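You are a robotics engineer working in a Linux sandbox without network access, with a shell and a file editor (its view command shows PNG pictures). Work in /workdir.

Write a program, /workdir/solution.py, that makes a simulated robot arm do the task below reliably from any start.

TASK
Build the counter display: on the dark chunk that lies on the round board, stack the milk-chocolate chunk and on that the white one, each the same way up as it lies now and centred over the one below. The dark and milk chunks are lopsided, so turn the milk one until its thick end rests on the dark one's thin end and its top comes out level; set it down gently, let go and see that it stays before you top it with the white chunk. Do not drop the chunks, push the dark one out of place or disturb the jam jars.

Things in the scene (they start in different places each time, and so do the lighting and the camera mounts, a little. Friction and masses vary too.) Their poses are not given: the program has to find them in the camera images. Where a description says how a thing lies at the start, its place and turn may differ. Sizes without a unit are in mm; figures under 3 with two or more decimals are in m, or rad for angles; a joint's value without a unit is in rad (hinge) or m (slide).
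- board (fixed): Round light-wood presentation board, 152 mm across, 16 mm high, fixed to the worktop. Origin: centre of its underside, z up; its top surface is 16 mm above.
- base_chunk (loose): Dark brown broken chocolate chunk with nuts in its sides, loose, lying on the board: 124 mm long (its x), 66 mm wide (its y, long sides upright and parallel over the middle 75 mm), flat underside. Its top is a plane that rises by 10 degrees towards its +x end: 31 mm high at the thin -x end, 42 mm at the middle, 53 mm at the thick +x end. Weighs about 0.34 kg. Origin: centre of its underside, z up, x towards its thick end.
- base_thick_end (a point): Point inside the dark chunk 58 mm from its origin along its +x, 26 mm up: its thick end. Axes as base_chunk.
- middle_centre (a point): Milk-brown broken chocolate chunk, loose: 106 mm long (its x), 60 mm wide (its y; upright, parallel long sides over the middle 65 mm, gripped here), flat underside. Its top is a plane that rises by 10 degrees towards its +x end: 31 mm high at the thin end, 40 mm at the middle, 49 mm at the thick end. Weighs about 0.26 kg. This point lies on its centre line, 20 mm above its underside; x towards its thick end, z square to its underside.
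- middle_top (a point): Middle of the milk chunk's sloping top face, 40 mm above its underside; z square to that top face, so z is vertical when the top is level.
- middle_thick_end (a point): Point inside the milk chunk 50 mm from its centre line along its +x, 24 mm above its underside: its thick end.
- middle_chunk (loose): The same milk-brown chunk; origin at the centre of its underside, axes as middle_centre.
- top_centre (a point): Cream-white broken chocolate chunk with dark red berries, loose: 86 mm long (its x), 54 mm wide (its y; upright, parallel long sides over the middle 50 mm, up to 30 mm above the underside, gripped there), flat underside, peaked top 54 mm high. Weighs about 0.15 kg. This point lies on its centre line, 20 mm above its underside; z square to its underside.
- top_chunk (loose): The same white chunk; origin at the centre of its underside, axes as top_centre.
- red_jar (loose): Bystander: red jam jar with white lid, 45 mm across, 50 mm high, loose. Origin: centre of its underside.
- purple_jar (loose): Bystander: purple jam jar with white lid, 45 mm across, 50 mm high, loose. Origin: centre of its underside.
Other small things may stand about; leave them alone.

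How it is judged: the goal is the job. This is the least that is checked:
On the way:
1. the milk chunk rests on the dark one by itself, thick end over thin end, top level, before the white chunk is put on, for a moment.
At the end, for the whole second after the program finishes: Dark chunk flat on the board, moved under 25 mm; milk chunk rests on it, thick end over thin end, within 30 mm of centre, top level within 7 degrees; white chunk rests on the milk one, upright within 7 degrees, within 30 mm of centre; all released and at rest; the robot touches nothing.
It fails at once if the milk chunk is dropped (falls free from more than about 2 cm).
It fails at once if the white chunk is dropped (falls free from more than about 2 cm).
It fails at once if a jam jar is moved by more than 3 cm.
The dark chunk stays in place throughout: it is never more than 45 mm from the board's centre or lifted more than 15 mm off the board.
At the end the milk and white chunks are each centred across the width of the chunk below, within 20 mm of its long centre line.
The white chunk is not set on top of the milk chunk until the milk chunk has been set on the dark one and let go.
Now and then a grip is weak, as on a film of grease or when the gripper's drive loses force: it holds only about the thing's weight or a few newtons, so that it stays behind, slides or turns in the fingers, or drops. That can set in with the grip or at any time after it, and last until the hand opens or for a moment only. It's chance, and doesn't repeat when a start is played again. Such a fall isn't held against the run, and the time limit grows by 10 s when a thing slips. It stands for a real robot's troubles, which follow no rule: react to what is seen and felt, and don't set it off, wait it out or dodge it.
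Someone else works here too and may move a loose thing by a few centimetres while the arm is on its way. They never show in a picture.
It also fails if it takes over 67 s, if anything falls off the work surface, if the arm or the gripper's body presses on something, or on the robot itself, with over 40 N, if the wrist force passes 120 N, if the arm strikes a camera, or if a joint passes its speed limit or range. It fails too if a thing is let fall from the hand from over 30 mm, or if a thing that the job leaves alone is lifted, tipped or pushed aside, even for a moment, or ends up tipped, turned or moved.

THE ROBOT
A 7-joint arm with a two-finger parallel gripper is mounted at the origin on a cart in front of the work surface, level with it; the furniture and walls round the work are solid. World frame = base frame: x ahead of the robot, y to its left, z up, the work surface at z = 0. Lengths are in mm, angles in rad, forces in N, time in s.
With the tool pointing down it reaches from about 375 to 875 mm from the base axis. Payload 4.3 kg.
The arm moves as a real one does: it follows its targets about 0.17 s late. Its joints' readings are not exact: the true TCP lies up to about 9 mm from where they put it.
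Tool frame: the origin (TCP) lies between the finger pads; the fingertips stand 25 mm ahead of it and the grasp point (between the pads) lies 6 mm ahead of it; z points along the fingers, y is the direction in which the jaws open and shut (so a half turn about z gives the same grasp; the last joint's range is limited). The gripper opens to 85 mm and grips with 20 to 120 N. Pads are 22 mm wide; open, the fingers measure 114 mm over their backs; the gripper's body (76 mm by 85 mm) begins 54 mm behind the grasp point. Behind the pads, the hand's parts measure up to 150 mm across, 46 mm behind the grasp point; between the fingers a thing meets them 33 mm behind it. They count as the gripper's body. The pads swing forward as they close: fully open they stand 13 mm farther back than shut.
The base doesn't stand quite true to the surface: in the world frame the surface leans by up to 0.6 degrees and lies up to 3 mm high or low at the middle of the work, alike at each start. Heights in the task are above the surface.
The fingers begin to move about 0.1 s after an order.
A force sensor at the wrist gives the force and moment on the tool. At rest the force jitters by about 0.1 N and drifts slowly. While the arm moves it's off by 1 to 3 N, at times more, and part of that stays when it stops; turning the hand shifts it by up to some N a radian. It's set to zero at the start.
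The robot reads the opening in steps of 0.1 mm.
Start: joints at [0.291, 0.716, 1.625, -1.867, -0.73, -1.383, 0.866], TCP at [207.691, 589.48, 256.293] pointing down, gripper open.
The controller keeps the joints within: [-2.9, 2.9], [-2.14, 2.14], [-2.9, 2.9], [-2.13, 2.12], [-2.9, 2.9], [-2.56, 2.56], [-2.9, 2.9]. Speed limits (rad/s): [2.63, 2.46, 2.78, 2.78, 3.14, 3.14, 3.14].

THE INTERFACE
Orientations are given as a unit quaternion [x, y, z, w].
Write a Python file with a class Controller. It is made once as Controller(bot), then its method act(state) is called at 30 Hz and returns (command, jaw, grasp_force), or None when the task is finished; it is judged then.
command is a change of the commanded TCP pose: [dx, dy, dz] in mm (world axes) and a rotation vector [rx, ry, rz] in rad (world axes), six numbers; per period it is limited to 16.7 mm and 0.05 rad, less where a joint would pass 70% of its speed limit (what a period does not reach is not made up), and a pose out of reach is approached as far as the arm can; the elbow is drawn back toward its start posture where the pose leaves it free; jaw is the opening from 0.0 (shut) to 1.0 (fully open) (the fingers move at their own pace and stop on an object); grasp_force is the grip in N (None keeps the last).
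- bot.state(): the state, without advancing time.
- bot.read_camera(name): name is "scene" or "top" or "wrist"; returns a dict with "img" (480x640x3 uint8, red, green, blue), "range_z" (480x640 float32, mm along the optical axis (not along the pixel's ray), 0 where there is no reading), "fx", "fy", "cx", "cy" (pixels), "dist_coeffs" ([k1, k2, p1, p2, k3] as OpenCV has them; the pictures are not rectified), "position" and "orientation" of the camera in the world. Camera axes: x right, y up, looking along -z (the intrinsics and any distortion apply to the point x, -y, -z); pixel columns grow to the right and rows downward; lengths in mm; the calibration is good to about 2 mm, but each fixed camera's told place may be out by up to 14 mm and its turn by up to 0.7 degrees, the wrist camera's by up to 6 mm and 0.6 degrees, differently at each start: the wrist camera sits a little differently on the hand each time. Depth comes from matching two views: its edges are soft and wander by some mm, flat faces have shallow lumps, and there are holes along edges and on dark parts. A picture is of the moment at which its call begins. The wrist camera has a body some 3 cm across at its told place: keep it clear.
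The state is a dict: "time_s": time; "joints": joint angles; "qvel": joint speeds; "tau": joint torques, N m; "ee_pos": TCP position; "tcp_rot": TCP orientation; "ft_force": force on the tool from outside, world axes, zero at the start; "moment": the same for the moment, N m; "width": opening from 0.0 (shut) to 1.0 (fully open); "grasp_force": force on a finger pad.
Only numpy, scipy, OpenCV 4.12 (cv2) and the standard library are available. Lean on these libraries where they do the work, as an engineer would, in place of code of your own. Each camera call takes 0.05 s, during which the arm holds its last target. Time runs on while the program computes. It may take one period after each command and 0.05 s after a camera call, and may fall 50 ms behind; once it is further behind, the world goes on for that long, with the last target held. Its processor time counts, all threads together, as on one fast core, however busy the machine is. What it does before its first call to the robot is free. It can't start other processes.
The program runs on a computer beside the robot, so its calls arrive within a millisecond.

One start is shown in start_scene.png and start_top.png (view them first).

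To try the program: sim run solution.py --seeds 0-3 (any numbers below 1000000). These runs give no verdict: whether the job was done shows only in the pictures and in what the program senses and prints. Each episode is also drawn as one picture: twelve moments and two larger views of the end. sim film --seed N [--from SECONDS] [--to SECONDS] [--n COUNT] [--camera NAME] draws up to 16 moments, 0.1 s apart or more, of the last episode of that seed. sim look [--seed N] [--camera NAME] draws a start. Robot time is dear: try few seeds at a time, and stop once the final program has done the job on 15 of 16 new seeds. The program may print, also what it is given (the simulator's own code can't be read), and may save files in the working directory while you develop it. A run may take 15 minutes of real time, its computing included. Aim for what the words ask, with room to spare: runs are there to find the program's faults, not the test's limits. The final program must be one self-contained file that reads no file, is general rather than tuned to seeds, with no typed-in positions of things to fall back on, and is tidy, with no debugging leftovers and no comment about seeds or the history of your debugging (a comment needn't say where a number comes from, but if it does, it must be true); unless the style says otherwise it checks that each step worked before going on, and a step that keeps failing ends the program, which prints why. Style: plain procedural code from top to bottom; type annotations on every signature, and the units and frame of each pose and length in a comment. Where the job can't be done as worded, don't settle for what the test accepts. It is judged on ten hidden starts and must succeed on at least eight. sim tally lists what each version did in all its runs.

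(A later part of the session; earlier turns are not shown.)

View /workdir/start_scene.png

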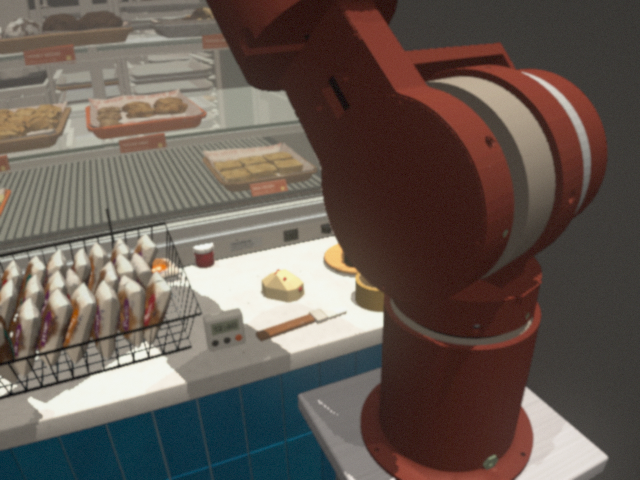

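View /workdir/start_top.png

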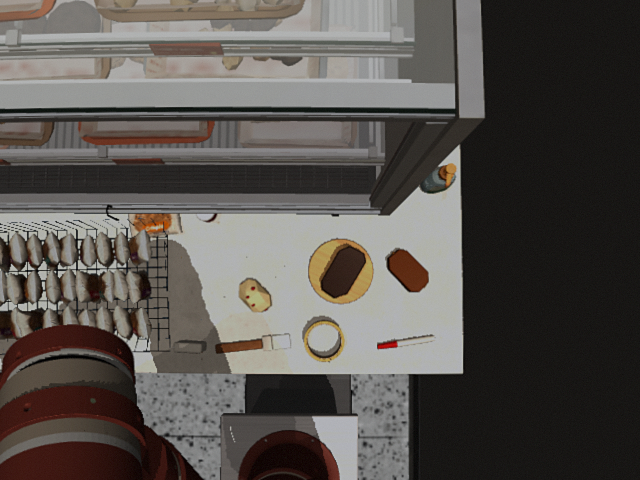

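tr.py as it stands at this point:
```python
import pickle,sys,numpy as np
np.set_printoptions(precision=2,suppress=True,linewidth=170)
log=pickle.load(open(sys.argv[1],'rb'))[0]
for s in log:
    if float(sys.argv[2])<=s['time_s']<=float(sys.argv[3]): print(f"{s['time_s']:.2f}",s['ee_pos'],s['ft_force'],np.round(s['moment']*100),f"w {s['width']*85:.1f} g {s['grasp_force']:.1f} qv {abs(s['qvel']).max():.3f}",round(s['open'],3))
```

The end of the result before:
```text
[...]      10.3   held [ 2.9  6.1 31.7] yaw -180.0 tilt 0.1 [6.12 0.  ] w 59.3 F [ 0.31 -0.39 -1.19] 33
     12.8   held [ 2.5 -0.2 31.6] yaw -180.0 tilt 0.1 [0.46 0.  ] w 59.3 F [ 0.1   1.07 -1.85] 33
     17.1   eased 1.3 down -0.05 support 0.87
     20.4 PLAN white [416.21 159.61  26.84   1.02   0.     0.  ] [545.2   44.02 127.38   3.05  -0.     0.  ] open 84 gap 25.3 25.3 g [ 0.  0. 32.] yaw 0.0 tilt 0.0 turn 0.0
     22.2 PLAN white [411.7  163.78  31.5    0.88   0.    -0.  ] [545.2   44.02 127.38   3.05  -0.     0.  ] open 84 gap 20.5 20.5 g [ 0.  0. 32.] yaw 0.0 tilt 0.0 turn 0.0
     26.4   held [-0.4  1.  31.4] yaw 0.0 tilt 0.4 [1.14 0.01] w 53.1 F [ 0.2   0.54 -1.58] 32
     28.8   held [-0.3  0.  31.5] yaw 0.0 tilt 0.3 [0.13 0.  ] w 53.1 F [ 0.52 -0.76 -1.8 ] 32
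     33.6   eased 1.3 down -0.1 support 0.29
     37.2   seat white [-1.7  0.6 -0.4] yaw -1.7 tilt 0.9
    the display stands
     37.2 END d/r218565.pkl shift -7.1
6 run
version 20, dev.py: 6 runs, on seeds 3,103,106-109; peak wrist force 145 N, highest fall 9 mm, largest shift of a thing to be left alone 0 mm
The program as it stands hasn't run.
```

```bash
cd /workdir && awk '/^seed 106:/,/^seed 107:/' out.txt | cut -c1-190; sim film --seed 106 --from 10.2 --to 12.34 --n 8 --camera top;sim film --seed 106 --from 10.2 --to 12.34 --n 8 --camera wrist;  awk '/^seed 103:/,/^seed 106:/' out.txt | awk '$1>33 && $1<47' | grep "refine\|eased"|cut -c1-110; python3 tr.py d/r218531.pkl 33.0 36.5 | cut -c1-120; python3 tr.py d/r218531.pkl 39.9 43.5 | cut -c1-120
```

```text
seed 106: stopped at 12.34 s: the force at the wrist passed 120 N (12.34 s, 1.32 s of it while the program computed)
  peaks (forces smoothed over 0.04 s; joint_speed as a share of its limit): {'wrist_N': 145.13, 'joint_speed': 0.56}
  printed:
      0.0   search dark False [ 545.8 -116.1   15.7] yaw -23.6 tilt 0.0 0.63
      0.0   search milk False [ 521.3 -297.7   -1. ] yaw -133.4 tilt 0.1 0.92
      0.0   search white False [551.8  45.   -2.9] yaw -45.2 tilt 0.0 0.83
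      2.5 PLAN milk [ 519.23 -299.82   31.04    0.81   -0.      0.  ] [ 537.98 -112.69   88.66   -0.41   -0.07   -0.16] open 85 gap 5.0 5.0 g [ 3.  0. 32.] yaw 180.0 tilt 0.0 turn 3.14
      4.8 move 2.3 [ 485.83 -161.13  185.67    1.      0.      0.  ] err [3.14 0.01]  q [ 0.72 -2.07 -0.85] [ 0.78 -2.09 -0.83]
      4.8   refine dark [ 550.4 -117.6   13.7] yaw -23.3 tilt 0.3 0.84 moved [5.2  0.01]
      4.8   search dark False [ 551.8 -118.2   14. ] yaw -22.5 tilt 0.0 0.85
      4.8 PLAN milk [ 516.99 -310.64   29.12    0.81   -0.      0.  ] [ 533.09 -110.48   84.88   -0.39   -0.07   -0.16] open 85 gap 6.8 6.8 g [15.  0. 32.] yaw 180.0 tilt 0.0 turn 3.14
      6.5 move 1.7 [ 467.28 -299.77  167.1     0.6     0.      0.  ] err [3.3  0.01]  q [ 0.62 -1.95 -0.72] [ 0.64 -1.96 -0.71]
      6.5   refine milk [ 526.5 -290.5   -4.2] yaw -137.8 tilt 0.3 1.0 moved [9.4  0.08]
      6.5   search milk False [ 526.4 -290.6   -4.2] yaw -137.9 tilt 0.0 1.0
      6.5 PLAN milk [ 524.4  -292.43   27.77    0.74   -0.      0.  ] [ 544.01 -115.     86.95   -0.39   -0.07   -0.16] open 85 gap 14.5 22.0 g [ 3.  0. 32.] yaw 180.0 tilt 0.0 turn 3.14
      8.2 move 1.7 [ 524.64 -292.28   89.77    0.74   -0.      0.  ] err [2.46 0.  ]  q [ 0.69 -1.91 -0.63] [ 0.73 -1.92 -0.6 ]
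      8.2   refine milk [ 526.7 -289.2   -4.8] yaw -136.0 tilt 0.5 1.0 moved [1.47 0.03]
     11.5 move 0.6 [ 526.33 -290.21   45.32    0.77   -0.      0.  ] err [2.08 0.  ]  [ 0.73 -0.27 -2.26]
     11.5   refine milk [ 530.5 -290.3   11.3] yaw -135.9 tilt 0.8 0.71 moved [4.21 0.02]
     11.5   held [ 3.3  1.4 35.5] yaw -180.0 tilt 1.1 [3.99 0.02] w 59.1 F [ 0.73 -0.27 -2.26] 37
     12.3 move 0.7 [ 543.82 -114.92  112.51   -0.39   -0.06   -0.14] err [181.57   1.17] TOUCH q [ 0.82 -1.98 -0.52] [ 0.38 -2.11  0.8 ]
    the hand met something on its way
seed 107: ran (41.35 s, 1.97 s of it while the program computed)
picture: /workdir/pics/part_14_106.png
picture: /workdir/pics/part_15_106.png
     33.8   eased 2.6 down -2.05 support 3.25
     33.8   refine white [ 503.4 -153.1   91.8] yaw 23.6 tilt 0.2 0.69 moved [0.73 0.01]
     33.9   refine white [ 503.2 -153.    91.8] yaw 23.4 tilt 0.2 0.69 moved [0.27 0.  ]
     34.0   refine white [ 503.2 -153.    91.8] yaw 23.7 tilt 0.2 0.68 moved [0.01 0.01]
     34.1   refine white [ 503.1 -153.    91.8] yaw 23.4 tilt 0.2 0.68 moved [0.08 0.  ]
     34.1   refine white [ 503.1 -153.    91.8] yaw 23.4 tilt 0.2 0.69 moved [0.06 0.  ]
     34.2   refine white [ 503.1 -153.1   91.9] yaw 23.3 tilt 0.3 0.68 moved [0.08 0.  ]
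     34.3   refine white [ 503.1 -153.    91.8] yaw 23.3 tilt 0.2 0.68 moved [0.08 0.  ]
     34.4   refine white [ 503.1 -153.    91.8] yaw 23.3 tilt 0.3 0.68 moved [0.05 0.  ]
     34.5   refine white [ 503.1 -153.    91.8] yaw 23.4 tilt 0.3 0.69 moved [0.1 0. ]
     34.6   refine white [ 503.1 -153.    91.8] yaw 23.2 tilt 0.3 0.7 moved [0.09 0.  ]
     34.6   refine white [ 503.1 -153.    91.8] yaw 23.4 tilt 0.3 0.69 moved [0.09 0.  ]
     34.7   refine white [ 503.1 -153.    91.9] yaw 23.2 tilt 0.3 0.7 moved [0.05 0.  ]
     34.8   refine white [ 503.1 -152.8   91.8] yaw 23.7 tilt 0.3 0.69 moved [0.16 0.01]
     34.9   refine white [ 502.7 -153.    91.8] yaw 23.7 tilt 0.3 0.69 moved [0.5 0. ]
     35.0   refine white [ 501.7 -153.4   91.6] yaw 23.5 tilt 0.3 0.66 moved [1.05 0.  ]
     35.1   refine white [ 500.2 -154.1   91.2] yaw 23.3 tilt 0.3 0.61 moved [1.74 0.  ]
     40.2   eased 4.5 down -6.7 support 0.23
     40.2   refine white [ 495.  -156.7   83. ] yaw 23.4 tilt 0.4 0.55 moved [10.04  0.  ]
     40.3   refine white [ 495.5 -156.5   81.5] yaw 23.6 tilt 0.1 0.56 moved [1.6  0.01]
     40.4   refine white [ 500.1 -156.3   60.9] yaw 29.8 tilt 0.5 0.19 moved [21.09  0.11]
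     42.0   eased 0.0 down 0 support 1.11
     42.0   refine white [ 500.1 -156.3   60.9] yaw 29.8 tilt 0.5 0.0 moved [0. 0.]
     42.1   refine white [ 500.1 -156.3   60.9] yaw 29.8 tilt 0.5 0.0 moved [0. 0.]
     43.8   refine white [ 500.1 -156.3   60.9] yaw 29.8 tilt 0.5 0.0 moved [0. 0.]
33.02 [ 503.35 -153.42  123.85] [-0.18 -0.35 -1.52] [-2.  2. -2.] w 53.9 g 5.0 qv 0.008 53.835
33.05 [ 503.42 -153.33  123.85] [-0.37 -0.42 -1.33] [-0.  3. -2.] w 53.9 g 5.0 qv 0.013 53.835
33.08 [ 503.46 -153.25  123.85] [-0.4  -0.38 -1.29] [-1.  3. -1.] w 53.9 g 5.0 qv 0.005 53.835
33.12 [ 503.48 -153.18  123.85] [-0.27 -0.45 -1.42] [-0.  3. -2.] w 53.9 g 5.0 qv 0.004 53.835
33.15 [ 503.5  -153.12  123.85] [-0.35 -0.38 -1.3 ] [-1.  3. -2.] w 53.9 g 5.0 qv 0.004 53.835
33.18 [ 503.5  -153.09  123.85] [-0.17 -0.43 -1.36] [-1.  3. -1.] w 53.9 g 5.0 qv 0.001 53.835
33.22 [ 503.51 -153.06  123.85] [-0.34 -0.4  -1.29] [-0.  2. -2.] w 53.9 g 5.0 qv 0.001 53.835
33.25 [ 503.52 -153.06  123.85] [-0.33 -0.43 -1.45] [-1.  2. -1.] w 53.9 g 5.0 qv 0.001 53.835
33.28 [ 503.51 -153.06  123.85] [-0.29 -0.39 -1.35] [-1.  3. -2.] w 53.9 g 5.0 qv 0.001 53.835
33.32 [ 503.55 -153.06  123.85] [-0.43 -0.33 -1.35] [-1.  3. -2.] w 53.9 g 5.0 qv 0.007 53.835
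33.35 [ 503.69 -153.06  123.85] [-0.35 -0.27 -1.29] [-1.  3. -2.] w 53.9 g 5.0 qv 0.015 53.835
33.38 [ 503.85 -153.05  123.85] [-0.39 -0.29 -1.34] [-0.  2. -2.] w 53.9 g 5.0 qv 0.011 53.835
33.42 [ 503.95 -153.05  123.85] [-0.45 -0.25 -1.41] [-1.  3. -1.] w 53.9 g 5.0 qv 0.005 53.835
33.45 [ 503.99 -153.1   123.85] [-0.28 -0.39 -1.3 ] [-1.  3. -2.] w 53.9 g 5.0 qv 0.009 53.835
33.48 [ 503.99 -153.16  123.8 ] [-0.28 -0.33 -1.37] [-1.  2. -1.] w 53.9 g 5.0 qv 0.010 53.835
33.52 [ 503.95 -153.19  123.69] [-0.31 -0.37 -1.27] [-1.  3. -2.] w 53.9 g 5.0 qv 0.008 53.835
33.55 [ 503.9  -153.19  123.55] [-0.37 -0.34 -1.28] [-2.  3. -1.] w 53.9 g 5.0 qv 0.010 53.835
33.58 [ 503.81 -153.17  123.36] [-0.21 -0.36 -1.23] [-1.  2. -2.] w 53.9 g 5.0 qv 0.012 53.835
33.62 [ 503.69 -153.2   123.17] [-0.75 -0.41  1.21] [ 3.  9. -1.] w 53.9 g 5.1 qv 0.010 53.835
33.65 [ 503.57 -153.26  123.  ] [-0.48 -0.86  3.53] [1. 6. 0.] w 53.9 g 4.4 qv 0.011 53.835
33.68 [ 503.45 -153.34  122.84] [-0.47 -1.02  3.16] [-2.  4.  0.] w 53.9 g 3.6 qv 0.009 53.835
33.72 [ 503.34 -153.39  122.69] [-0.6  -1.33  4.54] [-13.   4.  -1.] w 53.9 g 3.2 qv 0.009 53.835
33.75 [ 503.27 -153.4   122.54] [-0.4  -1.01  3.67] [-8.  4. -0.] w 53.9 g 2.4 qv 0.013 53.835
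33.78 [ 503.18 -153.37  122.4 ] [-0.29 -1.07  2.6 ] [-9.  2. -0.] w 53.9 g 1.6 qv 0.009 53.835
33.82 [ 503.05 -153.32  122.27] [-0.34 -0.82  1.78] [-8.  1. -2.] w 53.9 g 1.1 qv 0.007 53.835
33.90 [ 502.79 -153.25  122.11] [-0.25 -0.7   0.92] [-7.  2. -1.] w 53.9 g 0.6 qv 0.003 53.835
33.98 [ 502.77 -153.25  122.09] [-0.25 -0.68  0.98] [-8.  2. -1.] w 53.9 g 0.6 qv 0.001 53.85
34.07 [ 502.77 -153.25  122.09] [-0.23 -0.68  0.92] [-7.  1. -1.] w 53.9 g 0.6 qv 0.001 53.865
34.15 [ 502.77 -153.25  122.09] [-0.17 -0.67  0.64] [-7.  1. -1.] w 53.9 g 0.4 qv 0.001 53.88
34.23 [ 502.77 -153.24  122.09] [-0.25 -0.56  0.13] [-6.  1. -1.] w 53.9 g 0.2 qv 0.001 53.895
34.32 [ 502.77 -153.24  122.09] [-0.24 -0.58 -0.02] [-5. -0. -1.] w 53.9 g 0.1 qv 0.001 53.91
34.40 [ 502.77 -153.24  122.09] [-0.32 -0.43 -0.01] [-2.  2. -1.] w 53.9 g 0.1 qv 0.001 53.925
34.48 [ 502.76 -153.24  122.09] [-0.21 -0.38 -0.12] [-2.  2. -1.] w 53.9 g 0.0 qv 0.001 53.94
34.57 [ 502.77 -153.24  122.09] [-0.31 -0.38 -0.14] [-1.  1. -2.] w 53.9 g 0.0 qv 0.001 53.955
34.65 [ 502.77 -153.24  122.09] [-0.25 -0.35 -0.15] [-1.  2. -1.] w 53.9 g 0.0 qv 0.001 53.97
34.73 [ 502.8  -153.13  122.09] [-0.28 -0.59 -0.23] [-5.  2. -1.] w 54.0 g 0.1 qv 0.005 54.27
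34.82 [ 502.85 -152.98  122.09] [-0.18 -0.43  0.1 ] [-1.  2. -1.] w 54.2 g 0.0 qv 0.002 54.27
34.90 [ 502.87 -152.91  122.09] [-0.23 -0.41 -0.2 ] [-1.  2. -2.] w 54.3 g 0.0 qv 0.001 54.285
34.98 [ 502.87 -152.9   122.09] [-0.19 -0.49 -0.17] [-1.  2. -1.] w 54.3 g 0.0 qv 0.001 54.585
35.07 [ 502.87 -152.9   122.09] [-0.22 -0.42 -0.2 ] [-1.  2. -2.] w 54.6 g 0.0 qv 0.001 55.085
35.15 [ 502.87 -152.9   122.09] [-0.32 -0.4  -0.22] [-1.  2. -2.] w 55.0 g 0.0 qv 0.001 53.755
35.18 [ 502.87 -152.9   122.09] [-0.2  -0.36 -0.09] [-1.  2. -1.] w 55.1 g 0.0 qv 0.000 53.755
35.22 [ 502.87 -152.89  122.09] [-0.26 -0.4  -0.21] [-2.  2. -1.] w 55.1 g 0.0 qv 0.001 53.755
35.25 [ 502.87 -152.9   122.09] [-0.46 -0.46 -0.27] [-4.  4. -1.] w 53.9 g 0.1 qv 0.001 53.755
35.28 [ 502.87 -152.89  122.09] [-0.27 -0.26 -1.13] [-1.  2. -2.] w 53.7 g 1.0 qv 0.001 53.755
35.32 [ 502.87 -152.89  122.09] [-0.33 -0.42 -1.22] [-1.  2. -2.] w 53.7 g 0.8 qv 0.001 53.755
35.35 [ 502.87 -152.9   122.09] [-0.34 -0.51 -1.03] [-2.  4. -2.] w 53.7 g 0.9 qv 0.002 53.655
35.38 [ 502.87 -152.9   122.09] [-0.33 -0.43 -1.14] [-1.  4. -2.] w 53.7 g 0.6 qv 0.001 53.655
35.42 [ 502.87 -152.9   122.09] [-0.41 -0.39 -0.96] [-1.  3. -1.] w 53.7 g 0.4 qv 0.001 53.655
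35.45 [ 502.87 -152.89  122.08] [-0.28 -0.42 -1.25] [-1.  1. -1.] w 53.7 g 2.5 qv 0.002 53.655
35.48 [ 502.87 -152.9   122.08] [-0.29 -0.33 -1.2 ] [-0.  1. -2.] w 53.7 g 2.6 qv 0.001 53.655
35.52 [ 502.87 -152.9   122.09] [-0.31 -0.39 -1.36] [-1.  1. -2.] w 53.7 g 2.6 qv 0.001 53.655
35.55 [ 502.87 -152.89  122.08] [-0.22 -0.39 -1.32] [-0.  2. -1.] w 53.7 g 2.6 qv 0.001 53.655
35.58 [ 502.87 -152.89  122.09] [-0.26 -0.36 -1.31] [-0.  1. -2.] w 53.7 g 2.6 qv 0.001 53.655
35.62 [ 502.87 -152.9   122.09] [-0.32 -0.31 -1.34] [-1.  2. -2.] w 53.7 g 2.6 qv 0.001 53.655
35.65 [ 502.87 -152.9   122.08] [-0.25 -0.34 -1.22] [-0.  1. -1.] w 53.7 g 2.6 qv 0.002 53.655
35.68 [ 502.87 -152.89  122.08] [-0.25 -0.37 -1.34] [-1.  1. -2.] w 53.7 g 2.6 qv 0.001 53.655
35.72 [ 502.87 -152.9   122.09] [-0.23 -0.44 -1.24] [-1.  1. -2.] w 53.7 g 2.6 qv 0.001 53.655
35.75 [ 502.87 -152.89  122.08] [-0.26 -0.35 -1.27] [-1.  1. -1.] w 53.7 g 2.6 qv 0.001 53.655
35.78 [ 502.87 -152.9   122.09] [-0.3  -0.35 -1.26] [-1.  1. -2.] w 53.7 g 2.6 qv 0.001 53.655
35.82 [ 502.87 -152.9   122.08] [-0.21 -0.37 -1.4 ] [-1.  1. -1.] w 53.7 g 2.6 qv 0.001 53.655
35.85 [ 502.87 -152.9   122.09] [-0.21 -0.38 -1.21] [-1.  1. -2.] w 53.7 g 2.6 qv 0.001 53.655
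35.88 [ 502.87 -152.9   122.09] [-0.18 -0.42 -1.28] [-1.  0. -1.] w 53.7 g 2.6 qv 0.001 53.655
35.92 [ 502.87 -152.89  122.08] [-0.21 -0.38 -1.27] [-1.  2. -1.] w 53.7 g 2.6 qv 0.001 53.655
35.95 [ 502.87 -152.89  122.08] [-0.2  -0.36 -1.24] [-1.  1. -1.] w 53.7 g 2.6 qv 0.001 53.655
35.98 [ 502.85 -152.88  122.03] [-0.23 -0.41 -1.38] [-1.  1. -1.] w 53.7 g 2.6 qv 0.003 53.655
36.02 [ 502.82 -152.87  121.96] [-0.04 -0.33 -1.33] [-1.  1. -1.] w 53.7 g 2.6 qv 0.005 53.655
36.05 [ 502.78 -152.86  121.88] [-0.08 -0.26 -1.24] [-1.  1. -1.] w 53.7 g 2.6 qv 0.004 53.655
36.08 [ 502.75 -152.84  121.8 ] [-0.15 -0.25 -1.34] [-1.  1. -2.] w 53.7 g 2.6 qv 0.005 53.655
36.12 [ 502.71 -152.82  121.72] [-0.3  -0.39 -1.35] [-1.  1. -1.] w 53.7 g 2.6 qv 0.004 53.655
36.15 [ 502.68 -152.81  121.64] [-0.45 -0.37 -1.3 ] [-1.  0. -1.] w 53.7 g 2.6 qv 0.004 53.655
36.18 [ 502.66 -152.8   121.59] [-0.44 -0.53 -0.88] [-2.  4. -2.] w 53.7 g 2.5 qv 0.003 53.655
36.22 [ 502.64 -152.79  121.53] [-0.3  -0.45 -1.34] [-1.  1. -2.] w 53.7 g 2.5 qv 0.003 53.655
36.25 [ 502.62 -152.77  121.49] [-0.3  -0.41 -1.32] [-1.  1. -1.] w 53.7 g 2.5 qv 0.002 53.655
36.28 [ 502.6  -152.77  121.46] [-0.3  -0.4  -1.29] [-0.  2. -1.] w 53.7 g 2.5 qv 0.002 53.655
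36.32 [ 502.59 -152.77  121.43] [-0.3  -0.39 -1.32] [-1.  2. -1.] w 53.7 g 2.5 qv 0.002 53.655
36.35 [ 502.58 -152.76  121.4 ] [-0.35 -0.35 -1.33] [-0.  1. -1.] w 53.7 g 2.5 qv 0.001 53.655
36.38 [ 502.57 -152.75  121.38] [-0.35 -0.35 -1.37] [-0.  1. -2.] w 53.7 g 2.5 qv 0.012 53.655
36.42 [ 502.56 -152.75  121.35] [-0.24 -0.23 -1.28] [-1.  1. -1.] w 53.7 g 2.5 qv 0.004 53.655
36.45 [ 502.58 -152.77  121.32] [-0.52 -0.26 -1.42] [-1.  2. -2.] w 53.7 g 2.5 qv 0.009 53.655
36.48 [ 502.74 -152.82  121.3 ] [-0.36 -0.22 -1.24] [-1.  2. -1.] w 53.7 g 2.5 qv 0.017 53.655
39.92 [ 503.07 -153.22  116.2 ] [-0.26 -0.22 -1.16] [-1.  1. -1.] w 53.7 g 2.5 qv 0.007 53.681
39.95 [ 503.1  -153.24  116.16] [-0.15 -0.33 -1.26] [-1.  0. -1.] w 53.7 g 2.5 qv 0.004 53.688
39.98 [ 503.12 -153.23  116.11] [-0.16 -0.31 -1.31] [-1.  1. -1.] w 53.7 g 2.5 qv 0.004 53.695
40.02 [ 503.14 -153.22  116.07] [-0.33 -0.26 -1.33] [-1.  1. -1.] w 53.7 g 2.5 qv 0.004 53.701
40.05 [ 503.16 -153.21  116.02] [-0.21 -0.25 -1.3 ] [-0.  1.  0.] w 53.7 g 2.4 qv 0.004 53.708
40.08 [ 503.18 -153.2   115.98] [-0.18 -0.24 -1.32] [ 0.  1. -1.] w 53.7 g 2.1 qv 0.004 53.714
40.12 [ 503.19 -153.19  115.93] [-0.16 -0.34 -1.28] [-0.  1. -1.] w 53.7 g 1.9 qv 0.003 53.721
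40.15 [ 503.22 -153.17  115.88] [-0.26 -0.31 -1.19] [-1.  1. -0.] w 53.7 g 1.6 qv 0.004 53.726
40.18 [ 503.25 -153.13  115.84] [-0.15 -0.39 -1.18] [-1.  1. -1.] w 53.7 g 1.4 qv 0.005 53.732
40.22 [ 503.29 -153.05  115.79] [-0.23 -0.28 -1.25] [-0.  0. -0.] w 53.7 g 1.2 qv 0.005 53.737
40.30 [ 503.39 -152.82  115.68] [-0.25 -0.26 -1.03] [ 1.  2. -1.] w 53.7 g 0.4 qv 0.011 53.737
40.38 [ 503.35 -152.88  115.6 ] [-0.15 -0.25 -0.34] [-1.  1. -1.] w 53.7 g 0.0 qv 0.005 53.737
40.47 [ 503.27 -153.04  115.59] [-0.17 -0.35 -0.25] [-0.  2. -1.] w 53.7 g 0.0 qv 0.002 53.657
40.50 [ 503.25 -153.07  115.59] [-0.25 -0.23 -0.38] [-1.  1. -1.] w 53.7 g 0.0 qv 0.001 53.657
40.53 [ 503.26 -153.07  115.59] [-0.18 -0.22 -0.32] [-1.  2. -1.] w 53.7 g 0.0 qv 0.001 53.657
40.57 [ 503.26 -153.07  115.59] [-0.09 -0.35 -0.31] [-1.  2. -1.] w 53.6 g 0.0 qv 0.001 53.657
40.60 [ 503.26 -153.07  115.59] [-0.12 -0.41 -0.24] [-1.  2. -1.] w 53.6 g 0.0 qv 0.001 53.657
40.63 [ 503.26 -153.07  115.59] [-0.18 -0.29 -0.31] [-1.  2. -1.] w 53.6 g 0.0 qv 0.002 53.657
40.67 [ 503.26 -153.07  115.59] [-0.3  -0.32 -0.29] [-1.  2. -1.] w 53.6 g 0.0 qv 0.001 53.557
40.70 [ 503.26 -153.07  115.59] [-0.22 -0.32 -0.29] [-0.  2. -1.] w 53.6 g 0.0 qv 0.001 53.457
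40.73 [ 503.26 -153.07  115.59] [-0.2  -0.29 -0.35] [-1.  2. -1.] w 53.6 g 0.0 qv 0.001 53.357
40.77 [ 503.26 -153.07  115.59] [-0.27 -0.28 -0.39] [-0.  2. -1.] w 53.6 g 0.0 qv 0.001 53.257
40.80 [ 503.26 -153.06  115.59] [-0.01 -0.3  -0.24] [-1.  1. -1.] w 53.5 g 0.0 qv 0.002 53.157
40.83 [ 503.15 -153.04  115.55] [-0.11 -0.37 -0.41] [-0.  2. -1.] w 53.3 g 0.0 qv 0.007 53.057
40.87 [ 503.01 -153.02  115.49] [-0.23 -0.14 -0.18] [-0.  2. -1.] w 53.2 g 0.0 qv 0.007 52.957
40.90 [ 502.87 -153.03  115.45] [-0.29 -0.19 -0.2 ] [-0.  2. -2.] w 53.2 g 0.0 qv 0.008 52.857
40.93 [ 502.76 -153.06  115.41] [-0.26 -0.09 -0.32] [-1.  2. -2.] w 53.1 g 0.0 qv 0.007 52.757
40.97 [ 502.7  -153.08  115.39] [-0.17 -0.41 -0.35] [-1.  2. -1.] w 52.9 g 0.0 qv 0.002 52.657
41.00 [ 502.67 -153.08  115.38] [-0.17 -0.37 -0.36] [-0.  2. -2.] w 52.8 g 0.0 qv 0.001 52.557
41.03 [ 502.67 -153.08  115.38] [-0.18 -0.38 -0.39] [-1.  2. -2.] w 52.8 g 0.0 qv 0.001 52.457
41.07 [ 502.67 -153.08  115.38] [-0.26 -0.36 -0.35] [-0.  2. -1.] w 52.7 g 0.0 qv 0.001 52.357
41.10 [ 502.67 -153.08  115.38] [-0.2  -0.33 -0.35] [-1.  2. -1.] w 52.5 g 0.0 qv 0.001 52.257
41.13 [ 502.67 -153.08  115.38] [-0.21 -0.35 -0.3 ] [-0.  2. -1.] w 52.4 g 0.0 qv 0.001 52.157
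41.17 [ 502.67 -153.08  115.38] [-0.22 -0.27 -0.28] [-0.  2. -2.] w 52.4 g 0.0 qv 0.001 52.057
41.20 [ 502.67 -153.08  115.38] [-0.22 -0.35 -0.35] [-1.  2. -2.] w 52.3 g 0.0 qv 0.001 51.957
41.23 [ 502.67 -153.08  115.38] [-0.18 -0.3  -0.35] [-1.  2. -1.] w 52.1 g 0.0 qv 0.001 51.857
41.27 [ 502.67 -153.08  115.38] [-0.2  -0.32 -0.34] [-1.  2. -2.] w 52.1 g 0.0 qv 0.001 51.757
41.30 [ 502.67 -153.08  115.38] [-0.22 -0.24 -0.33] [-1.  2. -1.] w 52.0 g 0.0 qv 0.001 51.657
41.33 [ 502.67 -153.09  115.38] [-0.27 -0.31 -0.29] [-0.  2. -1.] w 51.9 g 0.0 qv 0.001 51.557
41.37 [ 502.67 -153.08  115.38] [-0.26 -0.28 -0.33] [-1.  2. -1.] w 51.7 g 0.0 qv 0.001 51.457
41.40 [ 502.68 -153.08  115.38] [-0.24 -0.4  -0.38] [-1.  2. -1.] w 51.7 g 0.0 qv 0.001 51.357
41.43 [ 502.67 -153.08  115.38] [-0.24 -0.23 -0.33] [-0.  2. -2.] w 51.6 g 0.0 qv 0.001 51.257
41.47 [ 502.67 -153.08  115.38] [-0.23 -0.33 -0.39] [-1.  2. -2.] w 51.5 g 0.0 qv 0.001 51.157
41.50 [ 502.67 -153.08  115.38] [-0.29 -0.28 -0.36] [-0.  2. -1.] w 51.3 g 0.0 qv 0.001 51.057
41.53 [ 502.67 -153.08  115.38] [-0.24 -0.36 -0.29] [-0.  2. -2.] w 51.3 g 0.0 qv 0.001 50.957
41.57 [ 502.67 -153.08  115.38] [-0.23 -0.33 -0.4 ] [-1.  3. -1.] w 51.2 g 0.0 qv 0.001 50.857
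41.60 [ 502.67 -153.08  115.38] [-0.2  -0.34 -0.37] [-0.  3. -1.] w 51.1 g 0.0 qv 0.001 50.757
41.63 [ 502.67 -153.08  115.38] [-0.19 -0.32 -0.41] [-0.  3. -1.] w 50.9 g 0.0 qv 0.001 50.657
41.67 [ 502.67 -153.08  115.38] [-0.23 -0.23 -0.35] [-0.  2. -1.] w 50.9 g 0.0 qv 0.001 50.657
41.70 [ 502.67 -153.08  115.38] [-0.27 -0.31 -0.43] [-0.  2. -2.] w 50.8 g 0.0 qv 0.001 50.657
41.73 [ 502.67 -153.08  115.38] [-0.28 -0.37 -0.32] [-0.  2. -2.] w 50.7 g 0.0 qv 0.001 50.657
41.77 [ 502.67 -153.09  115.38] [-0.25 -0.35 -0.36] [-1.  2. -1.] w 50.7 g 0.0 qv 0.001 50.657
41.80 [ 502.67 -153.08  115.37] [-0.24 -0.27 -0.35] [-1.  2. -1.] w 50.7 g 0.0 qv 0.001 50.657
41.83 [ 502.67 -153.08  115.38] [-0.26 -0.34 -0.4 ] [-1.  2. -1.] w 50.7 g 0.0 qv 0.001 50.657
41.87 [ 502.67 -153.08  115.38] [-0.28 -0.32 -0.29] [-1.  1. -2.] w 50.7 g 0.0 qv 0.001 50.657
41.90 [ 502.67 -153.08  115.38] [-0.19 -0.38 -0.34] [-1.  2. -1.] w 50.7 g 0.0 qv 0.001 50.657
41.93 [ 502.67 -153.08  115.38] [-0.27 -0.26 -0.38] [-0.  2. -1.] w 50.7 g 0.0 qv 0.001 50.657
41.97 [ 502.67 -153.08  115.38] [-0.33 -0.35 -0.36] [-0.  2. -1.] w 50.7 g 0.0 qv 0.001 50.657
42.00 [ 502.67 -153.08  115.38] [-0.25 -0.28 -0.37] [-1.  2. -1.] w 50.7 g 0.0 qv 0.002 50.657
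42.03 [ 502.67 -153.08  115.38] [-0.25 -0.29 -0.37] [-1.  2. -2.] w 50.7 g 0.0 qv 0.001 50.657
42.12 [ 502.67 -153.08  115.38] [-0.26 -0.3  -0.46] [-1.  2. -1.] w 50.7 g 0.0 qv 0.001 50.672
42.20 [ 502.67 -153.08  115.37] [-0.16 -0.36 -0.28] [-1.  2. -2.] w 50.7 g 0.0 qv 0.002 50.577
42.23 [ 502.67 -153.08  115.38] [-0.28 -0.33 -0.38] [-1.  2. -2.] w 50.7 g 0.0 qv 0.000 50.577
42.27 [ 502.68 -153.08  115.38] [-0.3  -0.35 -0.28] [-1.  2. -1.] w 50.7 g 0.0 qv 0.001 50.577
42.30 [ 502.67 -153.08  115.38] [-0.29 -0.28 -0.45] [ 0.  2. -1.] w 50.5 g 0.0 qv 0.001 50.577
42.33 [ 502.67 -153.08  115.38] [-0.28 -0.29 -0.34] [-0.  2. -1.] w 50.5 g 0.0 qv 0.001 50.577
42.37 [ 502.67 -153.08  115.38] [-0.27 -0.33 -0.37] [-0.  2. -2.] w 50.5 g 0.0 qv 0.001 50.577
42.40 [ 502.67 -153.08  115.38] [-0.28 -0.3  -0.34] [-0.  2. -1.] w 50.5 g 0.0 qv 0.001 50.477
42.43 [ 502.67 -153.08  115.38] [-0.32 -0.29 -0.32] [-0.  3. -1.] w 50.5 g 0.0 qv 0.001 50.377
42.47 [ 502.67 -153.09  115.38] [-0.23 -0.31 -0.31] [-0.  2. -1.] w 50.5 g 0.0 qv 0.001 50.277
42.50 [ 502.67 -153.08  115.38] [-0.23 -0.35 -0.37] [-1.  1. -2.] w 50.5 g 0.0 qv 0.001 50.177
42.53 [ 502.67 -153.08  115.38] [-0.27 -0.19 -0.34] [-0.  2. -1.] w 50.4 g 0.0 qv 0.001 50.077
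42.57 [ 502.67 -153.08  115.38] [-0.33 -0.24 -0.41] [-0.  3. -1.] w 50.3 g 0.0 qv 0.001 49.977
42.60 [ 502.67 -153.08  115.38] [-0.18 -0.31 -0.28] [-0.  2. -1.] w 50.3 g 0.0 qv 0.001 49.877
42.63 [ 502.67 -153.08  115.38] [-0.2  -0.21 -0.27] [-0.  1. -2.] w 50.1 g 0.0 qv 0.000 49.777
42.67 [ 502.67 -153.08  115.38] [-0.17 -0.32 -0.44] [-1.  2. -2.] w 50.0 g 0.0 qv 0.001 49.677
42.70 [ 502.67 -153.08  115.37] [-0.21 -0.31 -0.44] [-0.  2. -1.] w 49.9 g 0.0 qv 0.001 49.577
42.73 [ 502.67 -153.08  115.38] [-0.28 -0.35 -0.38] [ 1.  2. -2.] w 49.9 g 0.0 qv 0.000 49.477
42.77 [ 502.68 -153.08  115.38] [-0.16 -0.31 -0.34] [ 0.  2. -1.] w 49.7 g 0.0 qv 0.001 49.377
42.80 [ 502.68 -153.08  115.38] [-0.26 -0.24 -0.41] [-0.  2. -1.] w 49.6 g 0.0 qv 0.001 49.277
42.83 [ 502.67 -153.08  115.38] [-0.22 -0.25 -0.35] [-1.  2. -1.] w 49.4 g 0.0 qv 0.001 49.177
42.87 [ 502.67 -153.08  115.38] [-0.22 -0.26 -0.35] [-0.  1. -2.] w 49.4 g 0.0 qv 0.001 49.077
42.90 [ 502.67 -153.08  115.37] [-0.13 -0.37 -0.44] [-0.  1. -1.] w 49.3 g 0.0 qv 0.001 48.977
42.93 [ 502.67 -153.08  115.38] [-0.18 -0.34 -0.35] [-1.  2. -1.] w 49.2 g 0.0 qv 0.001 48.877
42.97 [ 502.67 -153.08  115.38] [-0.21 -0.29 -0.35] [-1.  1. -0.] w 49.0 g 0.0 qv 0.001 48.777
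43.00 [ 502.67 -153.08  115.38] [-0.27 -0.27 -0.37] [-1.  2. -1.] w 49.0 g 0.0 qv 0.001 48.677
43.03 [ 502.67 -153.08  115.38] [-0.21 -0.25 -0.37] [-0.  2. -1.] w 48.9 g 0.0 qv 0.001 48.577
43.07 [ 502.67 -153.08  115.38] [-0.22 -0.26 -0.35] [-0.  2. -1.] w 48.8 g 0.0 qv 0.001 48.477
43.10 [ 502.68 -153.08  115.38] [-0.16 -0.23 -0.38] [-1.  2. -1.] w 48.6 g 0.0 qv 0.001 48.377
43.13 [ 502.67 -153.08  115.38] [-0.23 -0.3  -0.38] [-1.  2. -1.] w 48.6 g 0.0 qv 0.001 48.277
43.17 [ 502.67 -153.08  115.38] [-0.21 -0.24 -0.31] [-0.  2. -1.] w 48.5 g 0.0 qv 0.001 48.177
43.20 [ 502.67 -153.08  115.37] [-0.16 -0.25 -0.35] [-1.  2. -1.] w 48.4 g 0.0 qv 0.002 48.077
43.23 [ 502.67 -153.08  115.38] [-0.18 -0.25 -0.34] [ 1.  2. -0.] w 48.2 g 0.0 qv 0.001 47.977
43.27 [ 502.68 -153.08  115.38] [-0.21 -0.25 -0.39] [-0.  2. -2.] w 48.2 g 0.0 qv 0.001 47.877
43.30 [ 502.67 -153.08  115.38] [-0.18 -0.23 -0.38] [-0.  2. -1.] w 48.1 g 0.0 qv 0.001 47.777
43.33 [ 502.67 -153.08  115.38] [-0.31 -0.33 -0.36] [-1.  1. -1.] w 48.0 g 0.0 qv 0.001 47.677
43.37 [ 502.67 -153.08  115.38] [-0.29 -0.3  -0.37] [-1.  3. -0.] w 47.8 g 0.0 qv 0.001 47.577
43.40 [ 502.67 -153.08  115.38] [-0.2  -0.25 -0.33] [-0.  2. -2.] w 47.8 g 0.0 qv 0.001 47.577
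43.43 [ 502.67 -153.08  115.38] [-0.22 -0.31 -0.34] [-1.  2.  0.] w 47.7 g 0.0 qv 0.001 47.577
43.47 [ 502.67 -153.08  115.37] [-0.26 -0.34 -0.35] [-0.  2. -1.] w 47.6 g 0.0 qv 0.001 47.577
43.50 [ 502.67 -153.08  115.38] [-0.23 -0.29 -0.37] [-0.  2. -1.] w 47.6 g 0.0 qv 0.000 47.577
```

View /workdir/pics/part_14_106.png

View /workdir/pics/part_15_106.png

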